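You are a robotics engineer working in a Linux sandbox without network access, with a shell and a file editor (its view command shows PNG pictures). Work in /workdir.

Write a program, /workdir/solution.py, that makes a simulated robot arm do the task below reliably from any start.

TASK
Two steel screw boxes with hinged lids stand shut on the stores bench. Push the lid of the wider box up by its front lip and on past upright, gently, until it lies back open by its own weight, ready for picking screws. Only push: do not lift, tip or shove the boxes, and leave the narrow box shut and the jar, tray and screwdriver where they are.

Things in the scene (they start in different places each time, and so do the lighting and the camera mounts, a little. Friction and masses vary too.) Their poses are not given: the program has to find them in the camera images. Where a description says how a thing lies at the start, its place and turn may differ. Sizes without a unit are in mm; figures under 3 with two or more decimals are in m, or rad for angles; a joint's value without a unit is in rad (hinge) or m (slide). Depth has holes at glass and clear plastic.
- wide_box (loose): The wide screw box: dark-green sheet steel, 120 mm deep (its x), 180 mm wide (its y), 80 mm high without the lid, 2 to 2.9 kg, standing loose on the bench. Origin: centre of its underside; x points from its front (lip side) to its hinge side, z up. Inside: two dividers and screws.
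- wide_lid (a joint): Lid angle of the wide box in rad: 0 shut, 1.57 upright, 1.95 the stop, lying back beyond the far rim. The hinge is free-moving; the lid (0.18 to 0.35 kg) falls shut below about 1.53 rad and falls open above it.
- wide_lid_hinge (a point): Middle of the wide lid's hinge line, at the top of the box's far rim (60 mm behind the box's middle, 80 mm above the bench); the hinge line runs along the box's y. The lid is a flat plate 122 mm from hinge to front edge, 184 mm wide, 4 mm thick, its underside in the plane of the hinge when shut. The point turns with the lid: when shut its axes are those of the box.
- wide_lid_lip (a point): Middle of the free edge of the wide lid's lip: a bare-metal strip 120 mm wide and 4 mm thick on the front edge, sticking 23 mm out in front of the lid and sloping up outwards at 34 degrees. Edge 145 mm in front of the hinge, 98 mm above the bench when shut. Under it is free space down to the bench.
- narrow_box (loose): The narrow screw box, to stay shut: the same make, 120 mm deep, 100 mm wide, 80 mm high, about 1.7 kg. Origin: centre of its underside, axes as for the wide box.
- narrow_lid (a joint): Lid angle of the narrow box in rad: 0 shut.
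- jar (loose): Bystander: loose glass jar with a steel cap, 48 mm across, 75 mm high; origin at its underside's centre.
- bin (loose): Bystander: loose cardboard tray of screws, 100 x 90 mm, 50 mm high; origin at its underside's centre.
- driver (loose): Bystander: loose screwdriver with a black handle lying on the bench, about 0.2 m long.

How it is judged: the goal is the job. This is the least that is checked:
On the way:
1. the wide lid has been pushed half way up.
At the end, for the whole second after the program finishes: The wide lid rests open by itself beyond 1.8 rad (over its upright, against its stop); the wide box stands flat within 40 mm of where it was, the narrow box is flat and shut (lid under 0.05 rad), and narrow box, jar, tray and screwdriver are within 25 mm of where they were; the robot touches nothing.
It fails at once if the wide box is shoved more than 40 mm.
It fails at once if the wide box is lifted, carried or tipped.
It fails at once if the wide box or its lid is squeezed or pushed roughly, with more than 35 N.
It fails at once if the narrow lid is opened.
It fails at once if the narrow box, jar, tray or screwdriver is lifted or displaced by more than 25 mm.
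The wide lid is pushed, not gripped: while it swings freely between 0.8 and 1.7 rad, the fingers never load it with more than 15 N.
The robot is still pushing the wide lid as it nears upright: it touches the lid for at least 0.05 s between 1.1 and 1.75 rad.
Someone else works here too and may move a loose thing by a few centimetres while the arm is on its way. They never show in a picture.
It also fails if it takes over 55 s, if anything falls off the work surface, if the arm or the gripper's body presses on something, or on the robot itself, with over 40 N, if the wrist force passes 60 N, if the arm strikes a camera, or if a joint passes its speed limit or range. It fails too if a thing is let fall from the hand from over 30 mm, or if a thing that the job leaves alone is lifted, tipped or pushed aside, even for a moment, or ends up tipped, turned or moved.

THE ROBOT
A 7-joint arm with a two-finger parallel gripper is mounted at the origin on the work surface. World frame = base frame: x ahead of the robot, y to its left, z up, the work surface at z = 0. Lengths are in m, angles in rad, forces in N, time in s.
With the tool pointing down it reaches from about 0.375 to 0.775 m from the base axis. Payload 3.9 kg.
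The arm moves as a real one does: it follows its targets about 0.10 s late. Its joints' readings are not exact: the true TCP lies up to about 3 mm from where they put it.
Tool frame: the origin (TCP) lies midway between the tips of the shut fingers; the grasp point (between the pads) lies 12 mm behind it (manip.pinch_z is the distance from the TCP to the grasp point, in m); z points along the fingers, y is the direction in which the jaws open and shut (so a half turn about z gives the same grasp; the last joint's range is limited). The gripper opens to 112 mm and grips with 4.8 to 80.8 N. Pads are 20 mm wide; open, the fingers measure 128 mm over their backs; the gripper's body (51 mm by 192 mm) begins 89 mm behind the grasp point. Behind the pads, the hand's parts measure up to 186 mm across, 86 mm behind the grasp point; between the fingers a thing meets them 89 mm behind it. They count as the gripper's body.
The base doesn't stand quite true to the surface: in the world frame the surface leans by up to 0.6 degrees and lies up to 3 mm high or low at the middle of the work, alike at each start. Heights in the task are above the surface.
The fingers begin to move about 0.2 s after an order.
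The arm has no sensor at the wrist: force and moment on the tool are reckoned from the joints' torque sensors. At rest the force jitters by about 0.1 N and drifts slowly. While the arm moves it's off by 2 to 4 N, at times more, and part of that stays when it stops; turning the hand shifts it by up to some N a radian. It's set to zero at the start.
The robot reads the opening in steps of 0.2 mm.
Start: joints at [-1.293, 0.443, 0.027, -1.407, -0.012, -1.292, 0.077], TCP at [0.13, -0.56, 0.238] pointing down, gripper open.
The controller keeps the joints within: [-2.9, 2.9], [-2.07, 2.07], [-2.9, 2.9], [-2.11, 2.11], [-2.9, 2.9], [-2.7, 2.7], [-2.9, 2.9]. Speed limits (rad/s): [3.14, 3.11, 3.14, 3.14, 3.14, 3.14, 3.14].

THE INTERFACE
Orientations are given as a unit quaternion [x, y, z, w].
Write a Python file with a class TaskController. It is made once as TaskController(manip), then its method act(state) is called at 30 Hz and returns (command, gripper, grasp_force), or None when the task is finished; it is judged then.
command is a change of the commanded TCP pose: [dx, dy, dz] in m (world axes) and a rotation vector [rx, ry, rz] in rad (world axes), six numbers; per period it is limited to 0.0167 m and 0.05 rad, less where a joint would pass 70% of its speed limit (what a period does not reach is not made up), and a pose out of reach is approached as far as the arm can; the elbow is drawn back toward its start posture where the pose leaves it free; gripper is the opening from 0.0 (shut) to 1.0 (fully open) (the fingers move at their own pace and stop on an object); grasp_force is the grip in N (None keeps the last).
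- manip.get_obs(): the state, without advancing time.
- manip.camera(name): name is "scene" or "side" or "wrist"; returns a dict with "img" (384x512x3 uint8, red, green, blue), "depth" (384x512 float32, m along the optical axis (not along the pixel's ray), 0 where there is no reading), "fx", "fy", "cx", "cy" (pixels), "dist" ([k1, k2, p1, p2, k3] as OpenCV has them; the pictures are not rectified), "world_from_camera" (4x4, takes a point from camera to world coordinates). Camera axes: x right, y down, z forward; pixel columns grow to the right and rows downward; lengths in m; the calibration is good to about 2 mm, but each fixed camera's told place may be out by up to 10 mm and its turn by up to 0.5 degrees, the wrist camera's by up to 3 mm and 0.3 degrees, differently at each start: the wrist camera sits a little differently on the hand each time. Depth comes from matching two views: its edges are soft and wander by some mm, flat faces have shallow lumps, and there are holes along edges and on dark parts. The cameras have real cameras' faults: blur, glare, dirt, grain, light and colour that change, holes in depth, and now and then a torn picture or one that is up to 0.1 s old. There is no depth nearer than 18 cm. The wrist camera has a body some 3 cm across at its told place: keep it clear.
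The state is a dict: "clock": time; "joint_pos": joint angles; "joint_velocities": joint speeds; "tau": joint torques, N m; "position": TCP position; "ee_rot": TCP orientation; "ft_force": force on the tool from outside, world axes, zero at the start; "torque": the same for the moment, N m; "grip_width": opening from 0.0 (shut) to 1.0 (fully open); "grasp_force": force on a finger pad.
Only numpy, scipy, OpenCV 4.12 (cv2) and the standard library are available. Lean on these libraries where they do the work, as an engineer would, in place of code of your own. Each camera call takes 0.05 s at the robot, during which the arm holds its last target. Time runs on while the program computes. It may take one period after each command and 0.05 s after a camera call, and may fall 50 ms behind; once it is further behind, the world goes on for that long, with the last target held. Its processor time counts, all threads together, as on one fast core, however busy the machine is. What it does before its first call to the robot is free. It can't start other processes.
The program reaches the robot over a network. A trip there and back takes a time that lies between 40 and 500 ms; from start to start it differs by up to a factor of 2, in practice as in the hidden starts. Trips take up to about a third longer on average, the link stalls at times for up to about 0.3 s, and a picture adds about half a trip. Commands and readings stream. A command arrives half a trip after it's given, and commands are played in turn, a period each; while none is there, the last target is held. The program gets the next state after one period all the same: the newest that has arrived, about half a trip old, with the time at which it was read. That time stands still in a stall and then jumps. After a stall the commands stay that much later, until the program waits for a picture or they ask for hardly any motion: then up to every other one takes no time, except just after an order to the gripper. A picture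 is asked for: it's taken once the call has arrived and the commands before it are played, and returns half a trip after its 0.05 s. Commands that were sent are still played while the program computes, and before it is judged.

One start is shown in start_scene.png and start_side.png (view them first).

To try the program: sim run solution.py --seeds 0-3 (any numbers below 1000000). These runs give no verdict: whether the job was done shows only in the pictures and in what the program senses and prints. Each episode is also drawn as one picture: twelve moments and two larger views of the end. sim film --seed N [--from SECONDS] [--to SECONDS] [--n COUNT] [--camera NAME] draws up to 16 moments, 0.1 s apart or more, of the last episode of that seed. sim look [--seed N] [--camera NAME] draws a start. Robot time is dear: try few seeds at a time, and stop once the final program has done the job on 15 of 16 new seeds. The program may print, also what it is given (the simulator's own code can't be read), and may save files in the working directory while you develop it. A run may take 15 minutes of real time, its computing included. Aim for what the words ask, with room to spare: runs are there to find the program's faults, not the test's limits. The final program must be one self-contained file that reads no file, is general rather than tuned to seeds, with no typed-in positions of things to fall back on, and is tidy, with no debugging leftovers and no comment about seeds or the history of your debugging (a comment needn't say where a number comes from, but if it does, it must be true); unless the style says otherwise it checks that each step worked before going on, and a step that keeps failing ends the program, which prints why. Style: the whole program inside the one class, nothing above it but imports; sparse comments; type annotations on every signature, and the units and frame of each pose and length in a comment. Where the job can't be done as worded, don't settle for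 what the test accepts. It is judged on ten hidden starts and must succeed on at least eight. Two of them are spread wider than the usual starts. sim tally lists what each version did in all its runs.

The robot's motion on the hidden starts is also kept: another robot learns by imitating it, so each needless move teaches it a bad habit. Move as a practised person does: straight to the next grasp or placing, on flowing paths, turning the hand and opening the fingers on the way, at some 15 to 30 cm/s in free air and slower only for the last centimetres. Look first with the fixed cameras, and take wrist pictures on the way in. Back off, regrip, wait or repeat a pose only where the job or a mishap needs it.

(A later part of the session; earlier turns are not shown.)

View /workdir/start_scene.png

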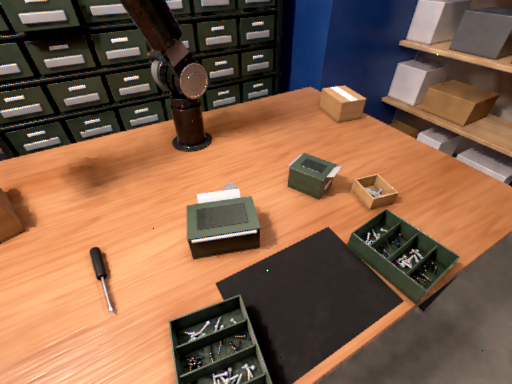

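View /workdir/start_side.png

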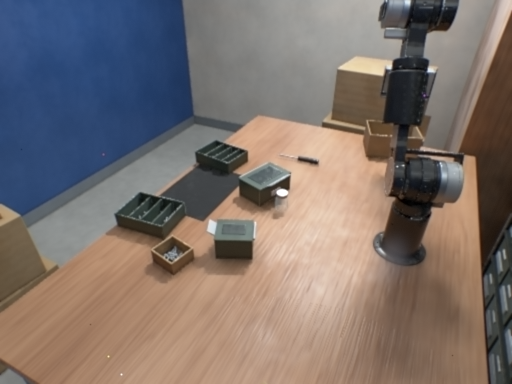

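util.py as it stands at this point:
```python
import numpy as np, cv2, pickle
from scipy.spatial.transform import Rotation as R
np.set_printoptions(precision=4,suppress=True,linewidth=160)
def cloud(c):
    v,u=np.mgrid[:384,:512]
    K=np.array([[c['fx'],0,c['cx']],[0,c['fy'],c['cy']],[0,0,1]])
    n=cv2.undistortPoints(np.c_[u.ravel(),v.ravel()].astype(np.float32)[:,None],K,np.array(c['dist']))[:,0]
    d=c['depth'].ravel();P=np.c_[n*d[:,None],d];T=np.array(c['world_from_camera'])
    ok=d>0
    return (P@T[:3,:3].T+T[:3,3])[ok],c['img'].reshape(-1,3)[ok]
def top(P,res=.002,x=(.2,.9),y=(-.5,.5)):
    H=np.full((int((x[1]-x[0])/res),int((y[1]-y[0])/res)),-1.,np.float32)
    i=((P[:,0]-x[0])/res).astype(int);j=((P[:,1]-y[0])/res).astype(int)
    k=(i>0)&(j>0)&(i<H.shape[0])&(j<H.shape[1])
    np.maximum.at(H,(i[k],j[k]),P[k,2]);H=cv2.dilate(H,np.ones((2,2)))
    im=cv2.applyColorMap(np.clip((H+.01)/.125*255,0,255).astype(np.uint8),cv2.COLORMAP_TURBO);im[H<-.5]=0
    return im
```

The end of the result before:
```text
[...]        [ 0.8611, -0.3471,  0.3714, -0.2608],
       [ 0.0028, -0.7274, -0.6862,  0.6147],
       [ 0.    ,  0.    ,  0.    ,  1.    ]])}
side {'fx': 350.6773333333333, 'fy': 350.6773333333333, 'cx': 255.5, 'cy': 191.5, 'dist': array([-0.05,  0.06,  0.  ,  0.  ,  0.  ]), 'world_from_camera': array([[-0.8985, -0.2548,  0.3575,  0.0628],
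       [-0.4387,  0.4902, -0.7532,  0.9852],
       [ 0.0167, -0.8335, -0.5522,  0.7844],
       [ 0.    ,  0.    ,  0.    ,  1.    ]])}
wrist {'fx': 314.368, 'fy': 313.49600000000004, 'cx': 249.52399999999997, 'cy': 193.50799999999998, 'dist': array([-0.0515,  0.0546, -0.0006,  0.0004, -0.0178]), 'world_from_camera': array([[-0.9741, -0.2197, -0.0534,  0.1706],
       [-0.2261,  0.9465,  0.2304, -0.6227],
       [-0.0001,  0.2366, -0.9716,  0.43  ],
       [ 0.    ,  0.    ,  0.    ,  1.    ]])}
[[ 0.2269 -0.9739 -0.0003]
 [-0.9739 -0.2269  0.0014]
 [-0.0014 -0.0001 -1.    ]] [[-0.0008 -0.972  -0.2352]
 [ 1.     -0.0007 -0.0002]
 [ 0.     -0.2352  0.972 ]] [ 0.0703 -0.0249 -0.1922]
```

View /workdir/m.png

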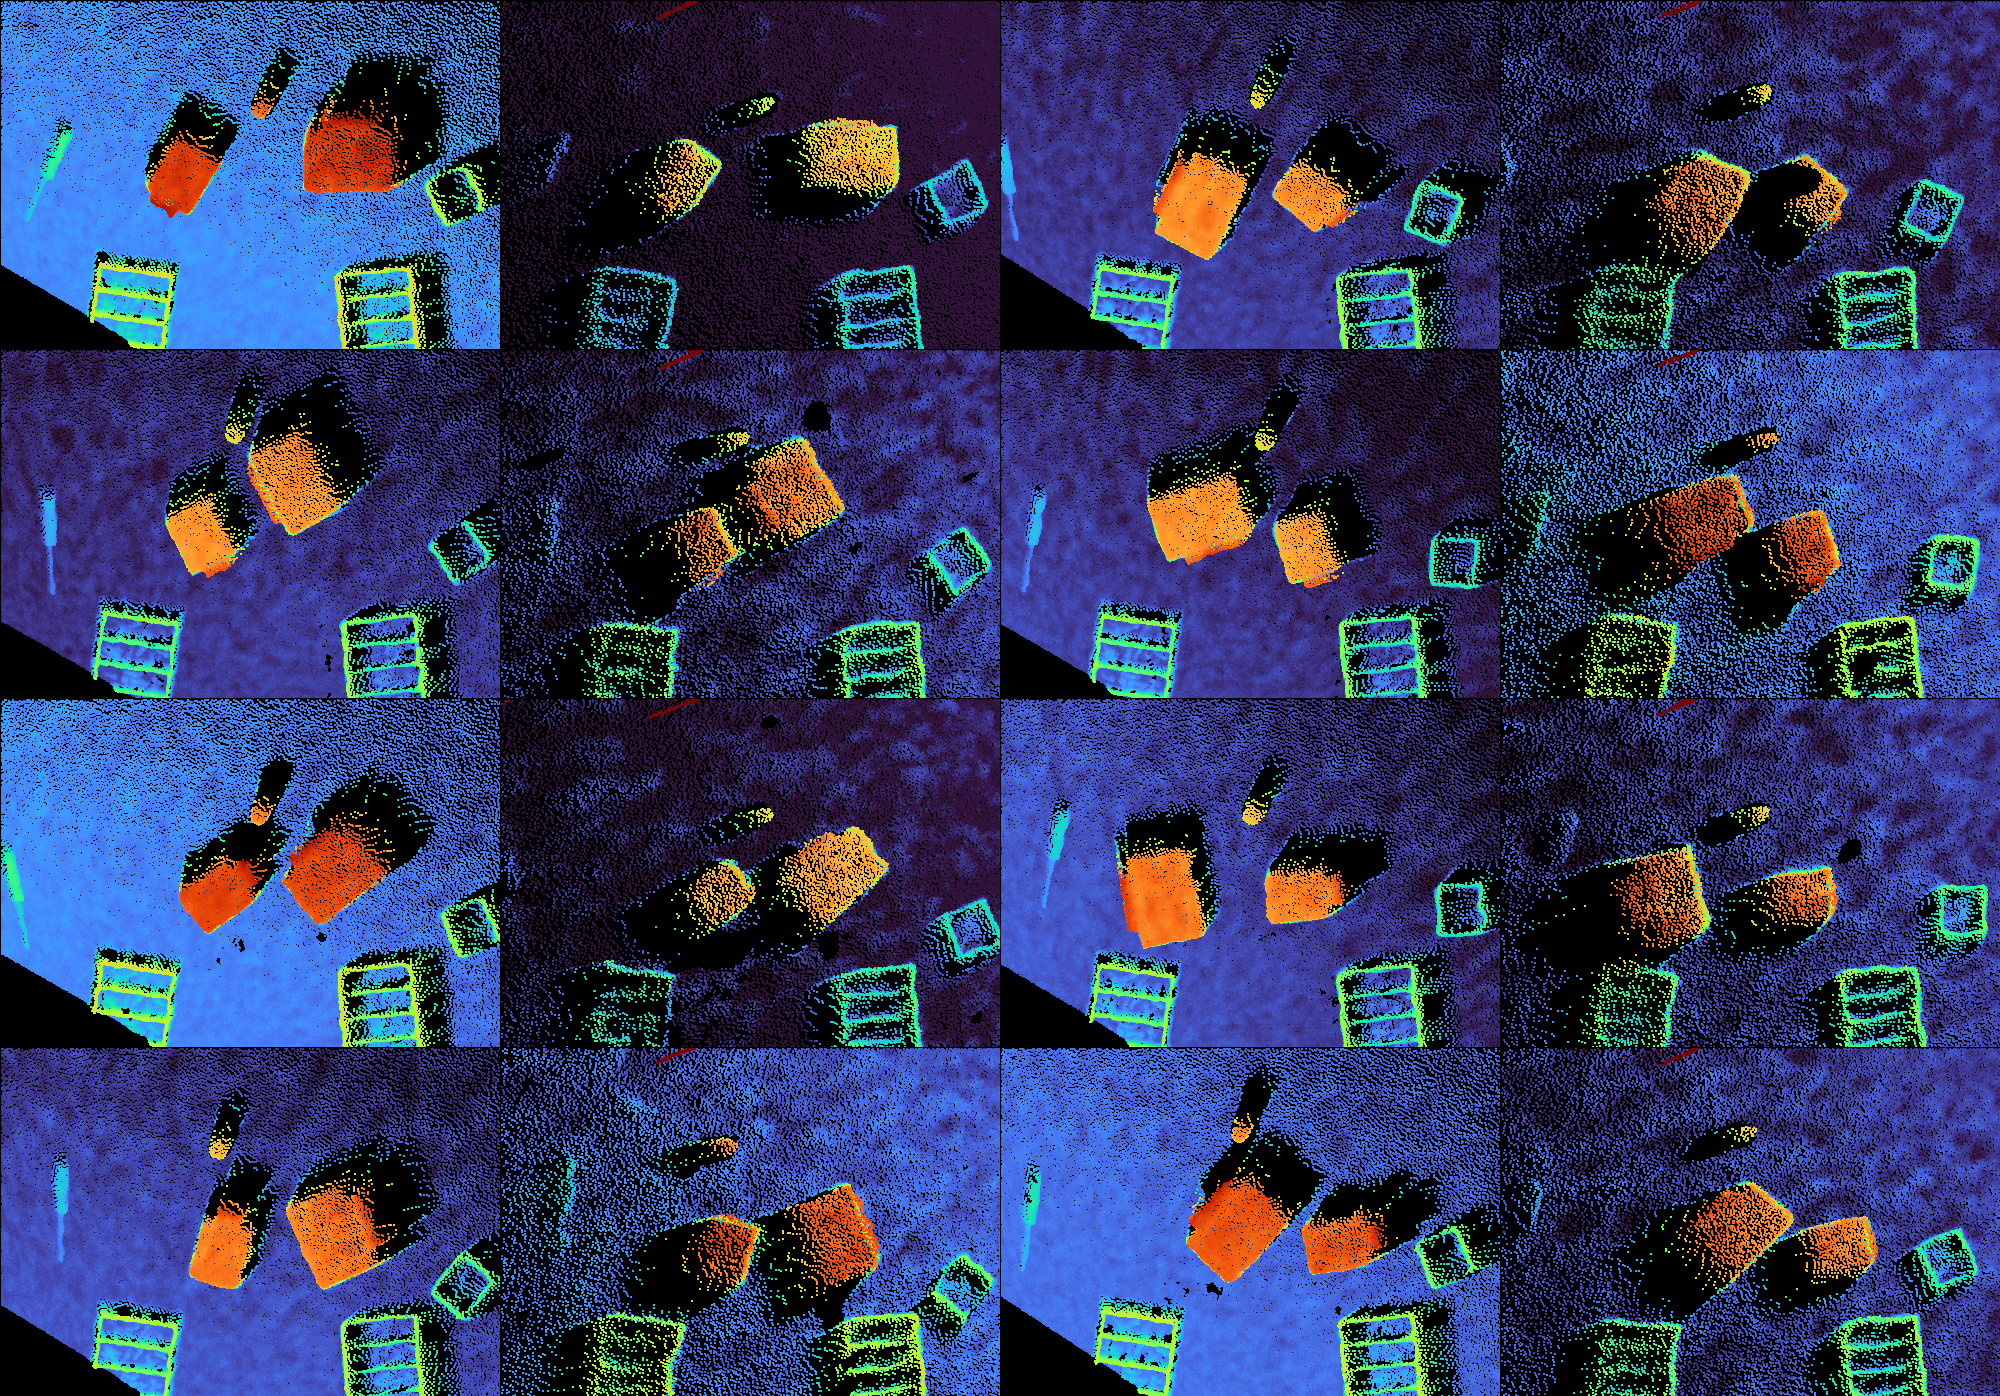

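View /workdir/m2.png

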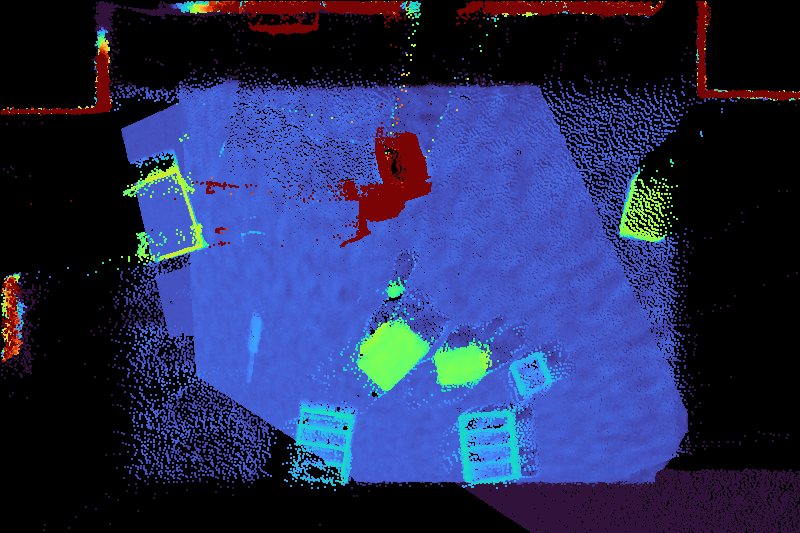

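```bash
cd /workdir; cat > probe1.py <<'E'
import numpy as np, pickle
from scipy.spatial.transform import Rotation as R
def ori(az,tilt,roll=0):
    return R.from_euler('ZYZ',[az,-np.radians(tilt),roll])*R.from_euler('x',np.pi)
class TaskController:
    def __init__(s, manip):
        s.m=manip; s.g=None; s.log=[]; s.pics=[]
    def move(s,p,r,T):
        p0,r0=s.p.copy(),s.r; w=(r*r0.inv()).as_rotvec(); n=int(T*30); u=np.linspace(0,1,n+1); u=u*u*(3-2*u)
        for d in np.diff(u):
            s.p=s.p+d*(np.array(p)-p0); s.r=R.from_rotvec(d*w)*s.r
            yield np.r_[d*(np.array(p)-p0),d*w]
    def pic(s,*ns):
        d={n:s.m.camera(n) for n in ns}; d['st']=s.m.get_obs(); d['cmd']=(s.p,s.r.as_quat()); s.pics.append(d)
    def run(s):
        yield from s.move([.42,-.25,.25],ori(-.3,0),2); s.pic('wrist')
        yield from s.move([.41,-.13,.16],ori(.3,30),1.5); s.pic('wrist','scene','side')
        yield from s.move([.55,-.22,.2],ori(1.5,35),2); s.pic('wrist','scene')
        yield from s.move([.63,-.09,.16],ori(2.3,30,-.3),1.5); s.pic('wrist','scene')
        yield from s.move([.63,-.09,.16],ori(3.4,30,np.pi),2.5); s.pic('wrist','scene','side')
        yield from s.move([.72,-.15,.42],ori(-.3,50,0),2.5); s.pic('wrist','scene')
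        yield from s.move([.72,-.15,.42],ori(-.3,50,-1.57),2); s.pic('wrist','scene')
        yield from s.move([.63,-.05,.16],ori(-2.6,30,0),3); s.pic('wrist','scene','side')
        for i in range(15): yield np.zeros(6)
    def act(s, st):
        if s.g is None:
            s.p=np.array(st['position']); s.r=R.from_quat(st['ee_rot']); s.g=s.run()
        c=next(s.g,None); s.log.append((st,s.p.copy(),s.r.as_quat()))
        if c is None:
            pickle.dump((s.log,s.pics),open('/workdir/data/probe1.pkl','wb')); return None
        return c,0.,20.
E
sim run probe1.py --seeds 3; ls pics
```

```text
seed 3: ran (23.46 s)
  peaks (forces smoothed over 0.04 s; joint_speed as a share of its limit): {'wrist_N': 1.19, 'joint_speed': 0.66}
seed 3 drawn, picture: /workdir/pics/film_13_3.png
1 run
film_13_3.png
look_1.png
look_10.png
look_11.png
look_12.png
look_13.png
look_2.png
look_3.png
look_4.png
look_5.png
look_6.png
look_7.png
look_8.png
look_9.png
```

View /workdir/pics/film_13_3.png

```bash
cd /workdir; cat > fk.py <<'E'
from util import *
from scipy.optimize import least_squares
log,pics=pickle.load(open('data/probe1.pkl','rb'))
for st,p,q in log[::12]: print(round(st['clock'],2),st['joint_pos'].round(2),(p-st['position']).round(4),round((R.from_quat(q)*R.from_quat(st['ee_rot']).inv()).magnitude(),3),st['ft_force'].round(1),round(st['grip_width'],2))
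Q=np.array([l[0]['joint_pos'] for l in log]);P=np.array([l[0]['position'] for l in log]);O=R.from_quat([l[0]['ee_rot'] for l in log])
AX=np.array([[0,0,1],[0,1,0],[0,0,1],[0,-1,0],[0,0,1],[0,-1,0],[0,0,1.]])
def fk(x,Q):
    r=R.identity(len(Q));p=np.zeros((len(Q),3));t=x[:21].reshape(7,3)
    for i in range(7):
        r=r*R.from_rotvec(Q[:,i,None]*AX[i]);p=p+r.apply(t[i])
    return p,r*R.from_rotvec(x[21:])
def f(x):
    p,r=fk(x,Q);return np.r_[(p-P).ravel(),.3*(r*O.inv()).as_rotvec().ravel(),1e-3*x[:21]]
s=least_squares(f,np.r_[np.zeros(21),0,0,3.]);print(s.x[:21].reshape(7,3),s.x[21:],np.abs(s.fun).max(),s.fun.std())
I=[p['wrist']['img'][...,::-1] for p in pics]
cv2.imwrite('m.png',np.vstack([np.hstack(I[:4]),np.hstack(I[4:])]))
I=[top(cloud(p['wrist'])[0],.001,(.3,.75),(-.3,.2)) for p in pics]
cv2.imwrite('m2.png',np.vstack([np.hstack(I[:4]),np.hstack(I[4:])]))
I=[p['scene']['img'][...,::-1] for p in pics[1:]]+[pics[i]['side']['img'][...,::-1] for i in (1,4)]
cv2.imwrite('m3.png',np.vstack([np.hstack(I[i:i+3]) for i in (0,3,6)]))
E
python3 fk.py
```

View /workdir/m.png

View /workdir/m2.png

View /workdir/m3.png

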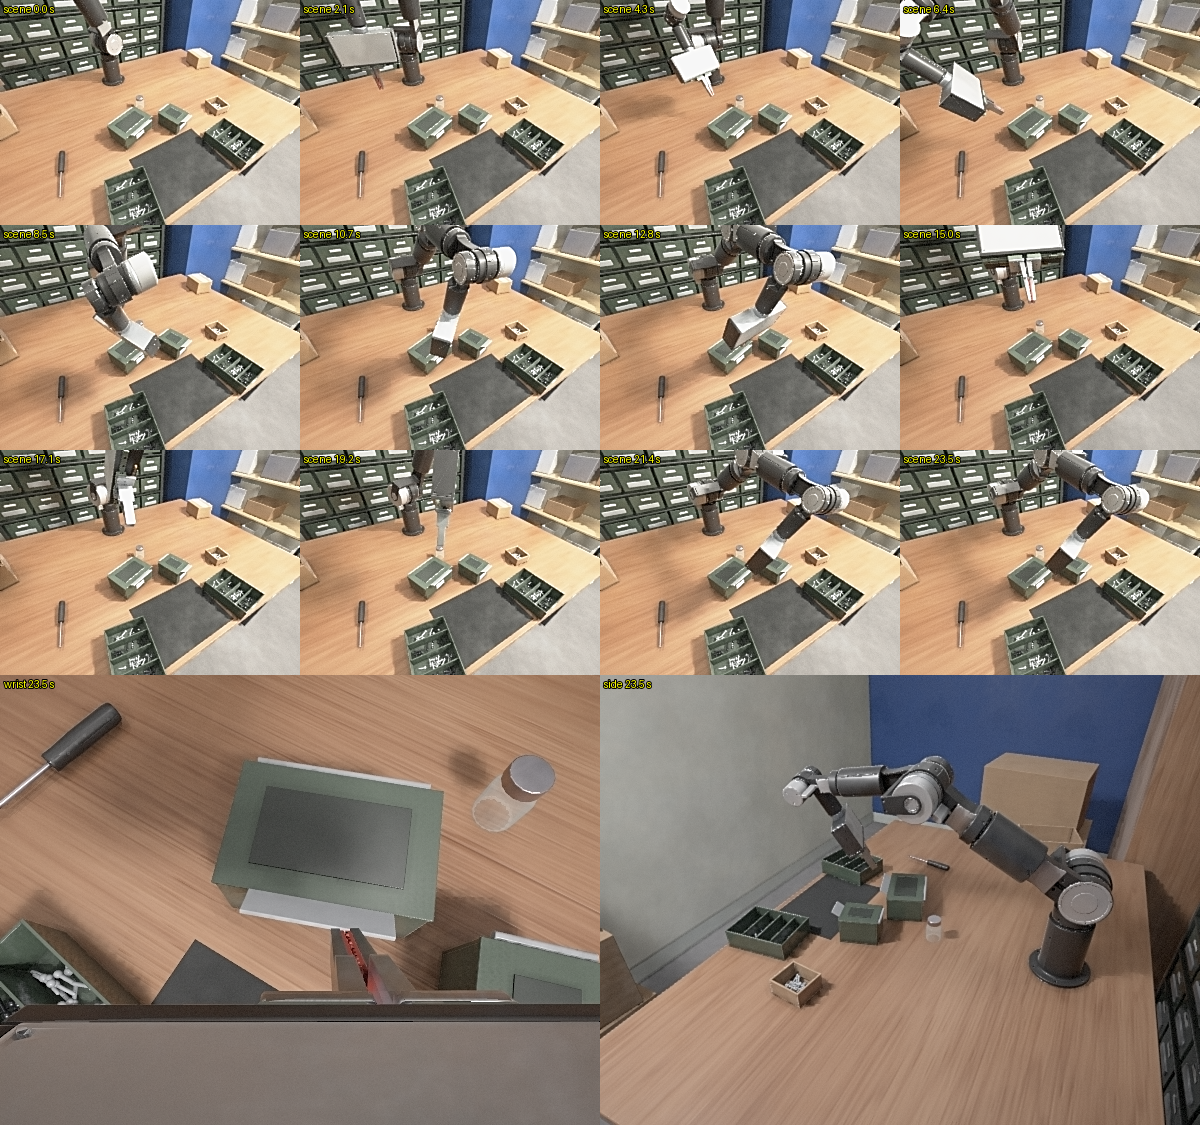

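```text
0.0 [-1.29  0.44  0.03 -1.41 -0.01 -1.29  0.08] [0.0002 0.0003 0.    ] 0.001 [0. 0. 0.] 1.0
0.33 [-1.29  0.44  0.03 -1.42 -0.01 -1.29  0.07] [0.0326 0.0323 0.0014] 0.113 [-1.  -2.9  0.4] 0.96
0.73 [-1.19  0.35  0.06 -1.53 -0.02 -1.26  0.02] [0.055  0.0588 0.0015] 0.199 [-1.1 -2.  -2.3] 0.53
1.15 [-1.02  0.25  0.13 -1.66 -0.03 -1.23 -0.04] [0.0568 0.0607 0.0011] 0.206 [-1.6 -2.  -1.6] 0.06
1.54 [-0.84  0.2   0.21 -1.71 -0.04 -1.23 -0.07] [0.0442 0.0477 0.0004] 0.161 [-1.5 -2.  -2.5] 0.0
1.94 [-0.7   0.2   0.26 -1.7  -0.06 -1.23 -0.09] [ 0.0124  0.0116 -0.0026] 0.043 [-1.  -1.6 -0.9] 0.0
2.58 [-0.65  0.22  0.23 -1.71 -0.04 -1.21 -0.13] [-0.0023  0.0218 -0.0134] 0.131 [-0.4 -0.7 -1.1] 0.0
2.98 [-0.62  0.13  0.19 -1.89  0.07 -0.99 -0.36] [-0.0031  0.0334 -0.023 ] 0.213 [-0.5 -1.5 -1.1] 0.0
3.38 [-0.53  0.06  0.04 -2.09  0.35 -0.73 -0.84] [-0.0032  0.0254 -0.0201] 0.163 [-1.6 -1.5 -1.4] 0.0
4.5 [ 0.07  0.23 -0.69 -2.11  0.91 -0.71 -1.56] [ 0.0014 -0.001  -0.0007] 0.014 [-2.1 -1.9 -0.1] 0.0
4.9 [ 0.01  0.26 -0.67 -2.08  0.92 -0.77 -1.64] [ 0.0206 -0.0129  0.0058] 0.153 [-2.9  0.3 -2.4] 0.0
5.31 [-0.19  0.38 -0.58 -1.9   0.92 -1.01 -1.87] [ 0.0283 -0.019   0.0078] 0.24 [-2.   0.1 -1.1] 0.0
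5.71 [-0.4   0.52 -0.39 -1.63  0.8  -1.26 -2.04] [ 0.0283 -0.019   0.0079] 0.242 [-1.4  0.1 -1.1] 0.0
6.11 [-0.54  0.65 -0.19 -1.33  0.66 -1.48 -2.15] [ 0.0192 -0.0133  0.0056] 0.163 [-2.5 -0.1 -1.2] 0.0
6.98 [-0.61  0.75 -0.02 -1.11  0.52 -1.63 -2.19] [ 0.0021  0.0032 -0.0007] 0.014 [-2.5 -0.3 -1.3] 0.0
7.32 [-0.61  0.75  0.02 -1.1   0.49 -1.63 -2.18] [ 0.0203  0.0343 -0.0108] 0.143 [-3.3 -2.8 -2.5] 0.0
7.79 [-0.52  0.81  0.11 -1.01  0.37 -1.68 -2.15] [ 0.0242  0.0405 -0.0133] 0.175 [-2.2 -2.7 -0.5] 0.0
8.19 [-0.4   0.9   0.19 -0.86  0.23 -1.78 -2.13] [ 0.016   0.0266 -0.0091] 0.117 [-1.9 -3.9 -1.6] 0.0
9.11 [-0.33  0.97  0.25 -0.73  0.13 -1.86 -2.13] [-0.     -0.0001 -0.0004] 0.048 [-1.5 -1.3 -1.5] 0.0
9.51 [-0.32  0.95  0.24 -0.77  0.12 -1.83 -2.03] [-0.     -0.0007  0.0017] 0.201 [-0.1 -2.6 -0.7] 0.0
9.91 [-0.25  0.91  0.15 -0.83  0.1  -1.75 -1.75] [-0.     -0.0006  0.0013] 0.29 [-1.6 -2.6 -1.2] 0.0
10.32 [-0.15  0.89  0.05 -0.86  0.06 -1.71 -1.33] [ 0.0007 -0.001  -0.0002] 0.307 [-1.4 -1.7 -2.2] 0.0
10.72 [-0.05  0.94 -0.03 -0.79 -0.   -1.76 -0.89] [-0.0006 -0.0012 -0.0024] 0.273 [-1.  -1.4 -2. ] 0.0
11.08 [-0.01  1.02 -0.06 -0.68 -0.05 -1.87 -0.56] [-0.0006 -0.0011 -0.0019] 0.203 [-1.1 -0.9 -1.3] 0.0
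12.29 [ 0.    1.1  -0.05 -0.55 -0.11 -1.99 -0.31] [ 0.0007 -0.0003  0.0015] 0.011 [-1.3 -0.8 -1.3] 0.0
12.69 [ 0.    1.06 -0.04 -0.6  -0.11 -1.94 -0.29] [ 0.0076 -0.0062  0.0246] 0.13 [-3.  -0.4 -1.4] 0.0
13.08 [-0.01  0.89 -0.06 -0.78 -0.08 -1.74 -0.22] [ 0.0117 -0.0115  0.0382] 0.215 [-2.2  0.2 -3.1] 0.0
13.48 [-0.01  0.67 -0.11 -1.01 -0.03 -1.44 -0.14] [ 0.0144 -0.0092  0.0451] 0.254 [-0.7  0.  -3. ] 0.0
13.88 [ 0.03  0.47 -0.18 -1.24 -0.01 -1.09 -0.04] [ 0.0134 -0.0078  0.0412] 0.235 [-1.8 -0.6 -1.7] 0.0
14.28 [ 0.1   0.33 -0.25 -1.43 -0.04 -0.75  0.11] [ 0.009  -0.0071  0.0291] 0.165 [-0.9 -1.1 -3.2] 0.0
14.69 [ 0.18  0.28 -0.33 -1.55 -0.12 -0.51  0.27] [ 0.0017 -0.0023  0.0078] 0.043 [-1.6  1.  -3.4] 0.0
15.72 [ 0.21  0.27 -0.36 -1.57 -0.15 -0.46  0.35] [ 0.0002  0.0005 -0.0009] 0.153 [ 1.3 -0.4 -2.7] 0.0
16.12 [ 0.24  0.27 -0.4  -1.57 -0.12 -0.46  0.59] [ 0.0034  0.0018 -0.0032] 0.29 [-1.2 -0.5 -1.4] 0.0
16.53 [ 0.3   0.3  -0.49 -1.54 -0.04 -0.46  0.98] [ 0.0025  0.0019 -0.004 ] 0.298 [-0.6  0.1 -3.1] 0.0
16.92 [ 0.35  0.32 -0.56 -1.53  0.04 -0.47  1.36] [ 0.0021  0.0021 -0.0044] 0.243 [-1.   0.9 -1.3] 0.0
17.32 [ 0.38  0.34 -0.6  -1.52  0.08 -0.47  1.64] [ 0.0021  0.0024 -0.0043] 0.067 [-0.6 -0.4 -0.9] 0.0
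18.21 [ 0.37  0.35 -0.59 -1.51  0.06 -0.49  1.74] [-0.0036  0.007  -0.0128] 0.06 [ 0.8 -2.   0.8] 0.0
18.6 [ 0.42  0.39 -0.61 -1.48 -0.02 -0.59  1.89] [-0.0092  0.0107 -0.0254] 0.132 [ 0.6 -0.7  0.7] 0.0
19.01 [ 0.44  0.49 -0.61 -1.38 -0.08 -0.8   2.07] [-0.0103  0.0173 -0.034 ] 0.167 [-0.3 -2.5  0.4] 0.0
19.41 [ 0.41  0.61 -0.55 -1.24 -0.1  -1.07  2.23] [-0.0124  0.0126 -0.0367] 0.186 [ 1.  -1.8  0.4] 0.0
19.79 [ 0.34  0.75 -0.45 -1.07 -0.1  -1.34  2.35] [-0.0124  0.0139 -0.0371] 0.186 [-0.  -1.4 -0.7] 0.0
20.2 [ 0.25  0.89 -0.34 -0.89 -0.09 -1.6   2.47] [-0.0096  0.0113 -0.0284] 0.141 [-0.4 -2.6 -0.3] 0.0
20.6 [ 0.19  1.01 -0.24 -0.74 -0.09 -1.79  2.57] [-0.005   0.0057 -0.0144] 0.073 [ 0.6 -2.3 -0.4] 0.0
21.73 [ 0.15  1.06 -0.17 -0.67 -0.1  -1.88  2.62] [ 0.      0.0003 -0.0004] 0.002 [ 0.4 -1.6 -0. ] 0.0
[[ 0.      0.0382  0.2766]
 [-0.      0.0382  0.2328]
 [ 0.     -0.0344  0.2328]
 [-0.     -0.0344  0.1934]
 [-0.     -0.0232  0.1934]
 [-0.     -0.0232  0.1757]
 [-0.      0.      0.1757]] [0.     0.     3.1416] 0.00027662985467986944 1.014859283085492e-05
```

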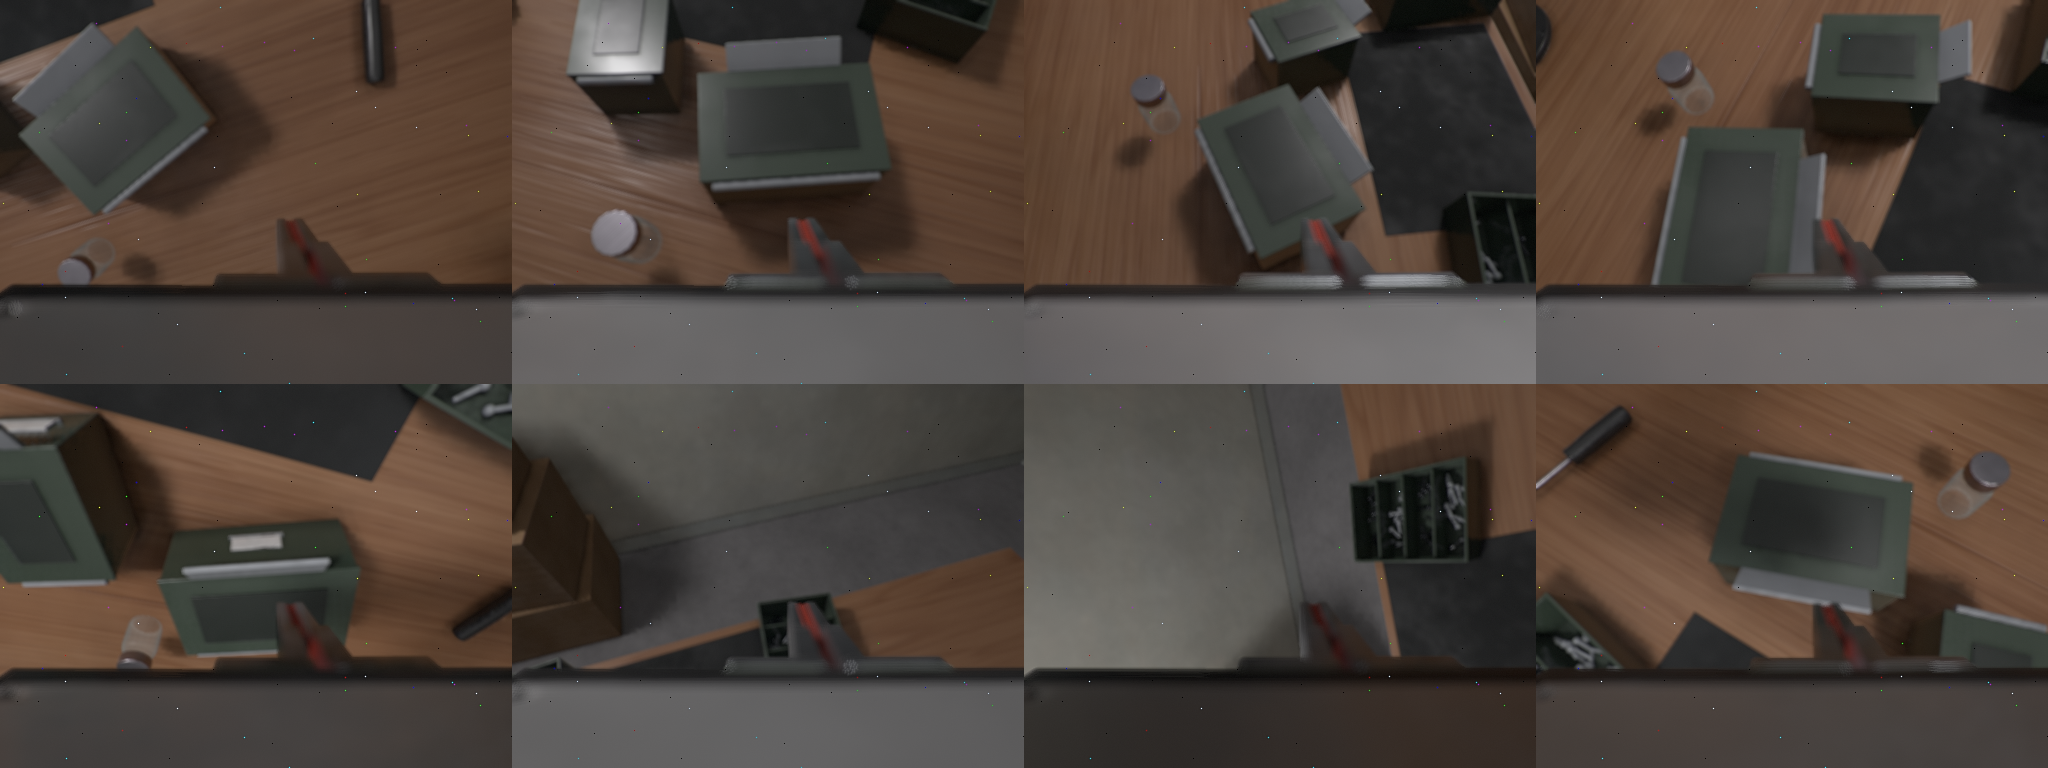

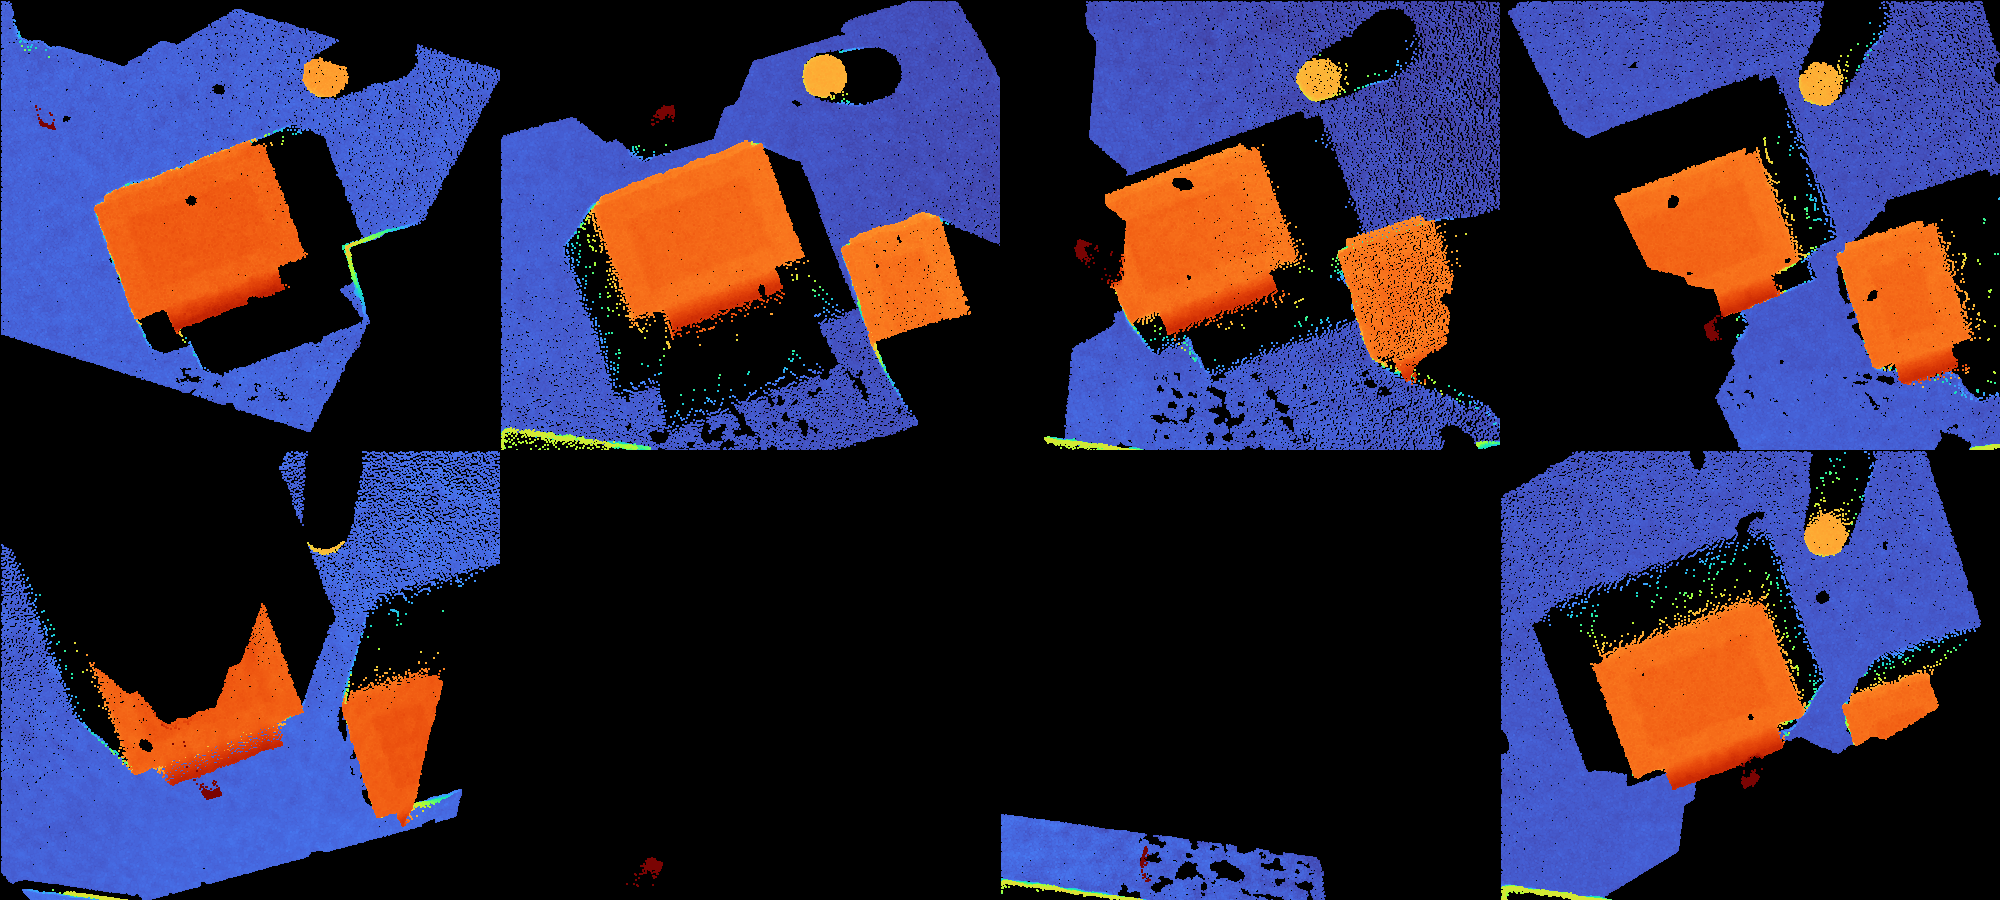

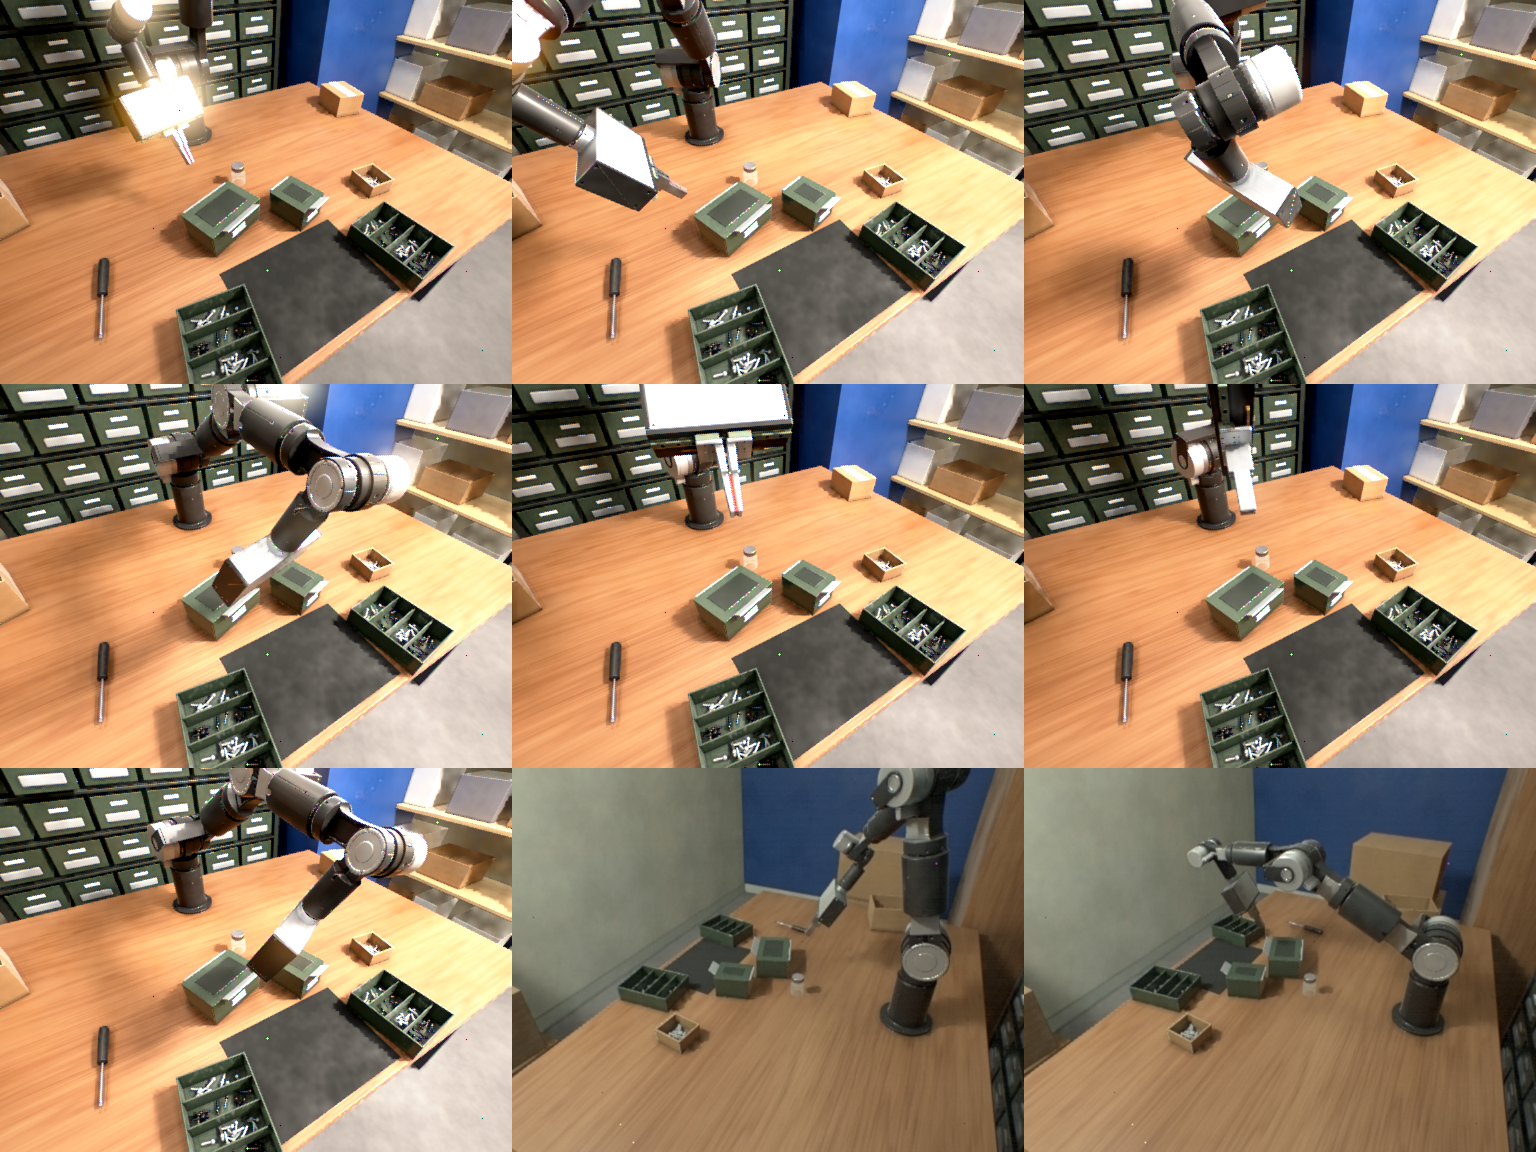

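```bash
cd /workdir; cat > o.py <<'E'
from util import *
log,pics=pickle.load(open('data/probe1.pkl','rb'))
out=[]
for i,(cam,ax) in ((5,('scene',1)),(6,('scene',0)),(5,('wrist',1)),(0,('wrist',1))):
    p=pics[i];c=p[cam];Rt=R.from_quat(p['st']['ee_rot']).as_matrix()
    z,a=np.mgrid[-.12:.02:.00025,-.05:.05:.00025];X=np.zeros(z.shape+(3,));X[...,ax]=a;X[...,2]=z
    if ax==1:X[...,0]=.01
    W=X@Rt.T+p['st']['position'];T=c['world_from_camera'];C=(W-T[:3,3])@T[:3,:3]
    im=cv2.remap(c['img'][...,::-1].copy(),(C[...,0]/C[...,2]*c['fx']+c['cx']).astype('f4'),(C[...,1]/C[...,2]*c['fy']+c['cy']).astype('f4'),1)
    im[::40]=255;im[:,::40]=255;out.append(im)
cv2.imwrite('m2.png',np.hstack(out))
ctr=[(.48,.2),(.6,-.1),(.46,.1),(.53,-.1),(.54,.18),(.59,-.17),(.58,.16),(.56,-.02)]
rows=[]
for s in range(8):
    d=pickle.load(open(f'data/st{s}.pkl','rb'));r=[]
    for n in('scene','side'):
        c=d[n];P,_=cloud(c);k=(abs(P[:,2])<.03)&(P[:,0]>.2)&(P[:,0]<.8)&(abs(P[:,1])<.5);B=P[k]
        for t in(.03,.008,.005):
            A=np.c_[B[:,:2],np.ones(len(B))];co=np.linalg.lstsq(A,B[:,2])[0];B=B[abs(A@co-B[:,2])<t]
        H=np.full((384,512),-1,'f4');H[c['depth']>0]=P[:,2]-P[:,:2]@co[:2]-co[2]
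        x,y=np.mgrid[-.125:.125:.001,-.125:.125:.001];x=x+ctr[s][0];y=y+ctr[s][1];W=np.dstack([x,y,.088+x*co[0]+y*co[1]+co[2]])
        T=c['world_from_camera'];C=(W-T[:3,3])@T[:3,:3];u,v=(C[...,0]/C[...,2]*c['fx']+c['cx']).astype('f4'),(C[...,1]/C[...,2]*c['fy']+c['cy']).astype('f4')
        r+=[cv2.remap(c['img'][...,::-1].copy(),u,v,1),cv2.applyColorMap(np.clip(cv2.remap(H,u,v,0)/.11*255,0,255).astype('u1'),cv2.COLORMAP_TURBO)]
        print(s,n,co)
    rows.append(np.hstack(r))
cv2.imwrite('m.png',np.vstack([np.hstack(rows[i:i+2]) for i in range(0,8,2)]))
E
python3 o.py
```

View /workdir/m.png

View /workdir/m2.png

```text
0 scene [-0.0012  0.0032  0.0136]
0 side [-0.0006 -0.0006 -0.0132]
1 scene [ 0.0058 -0.0001 -0.0076]
1 side [ 0.0046 -0.0064 -0.0058]
2 scene [ 0.0034  0.004  -0.006 ]
2 side [ 0.0123 -0.0003 -0.0093]
3 scene [ 0.0071 -0.0054 -0.0093]
3 side [ 0.0084 -0.0126  0.0042]
4 scene [-0.0014 -0.0041  0.0109]
4 side [ 0.0058 -0.0001 -0.0108]
5 scene [ 0.0009 -0.0078 -0.0018]
5 side [ 0.0094 -0.0018 -0.0058]
6 scene [ 0.0092  0.0001 -0.0056]
6 side [ 0.0133 -0.0064  0.0007]
7 scene [ 0.0003 -0.0012  0.0057]
7 side [ 0.0075 -0.003  -0.0037]
```

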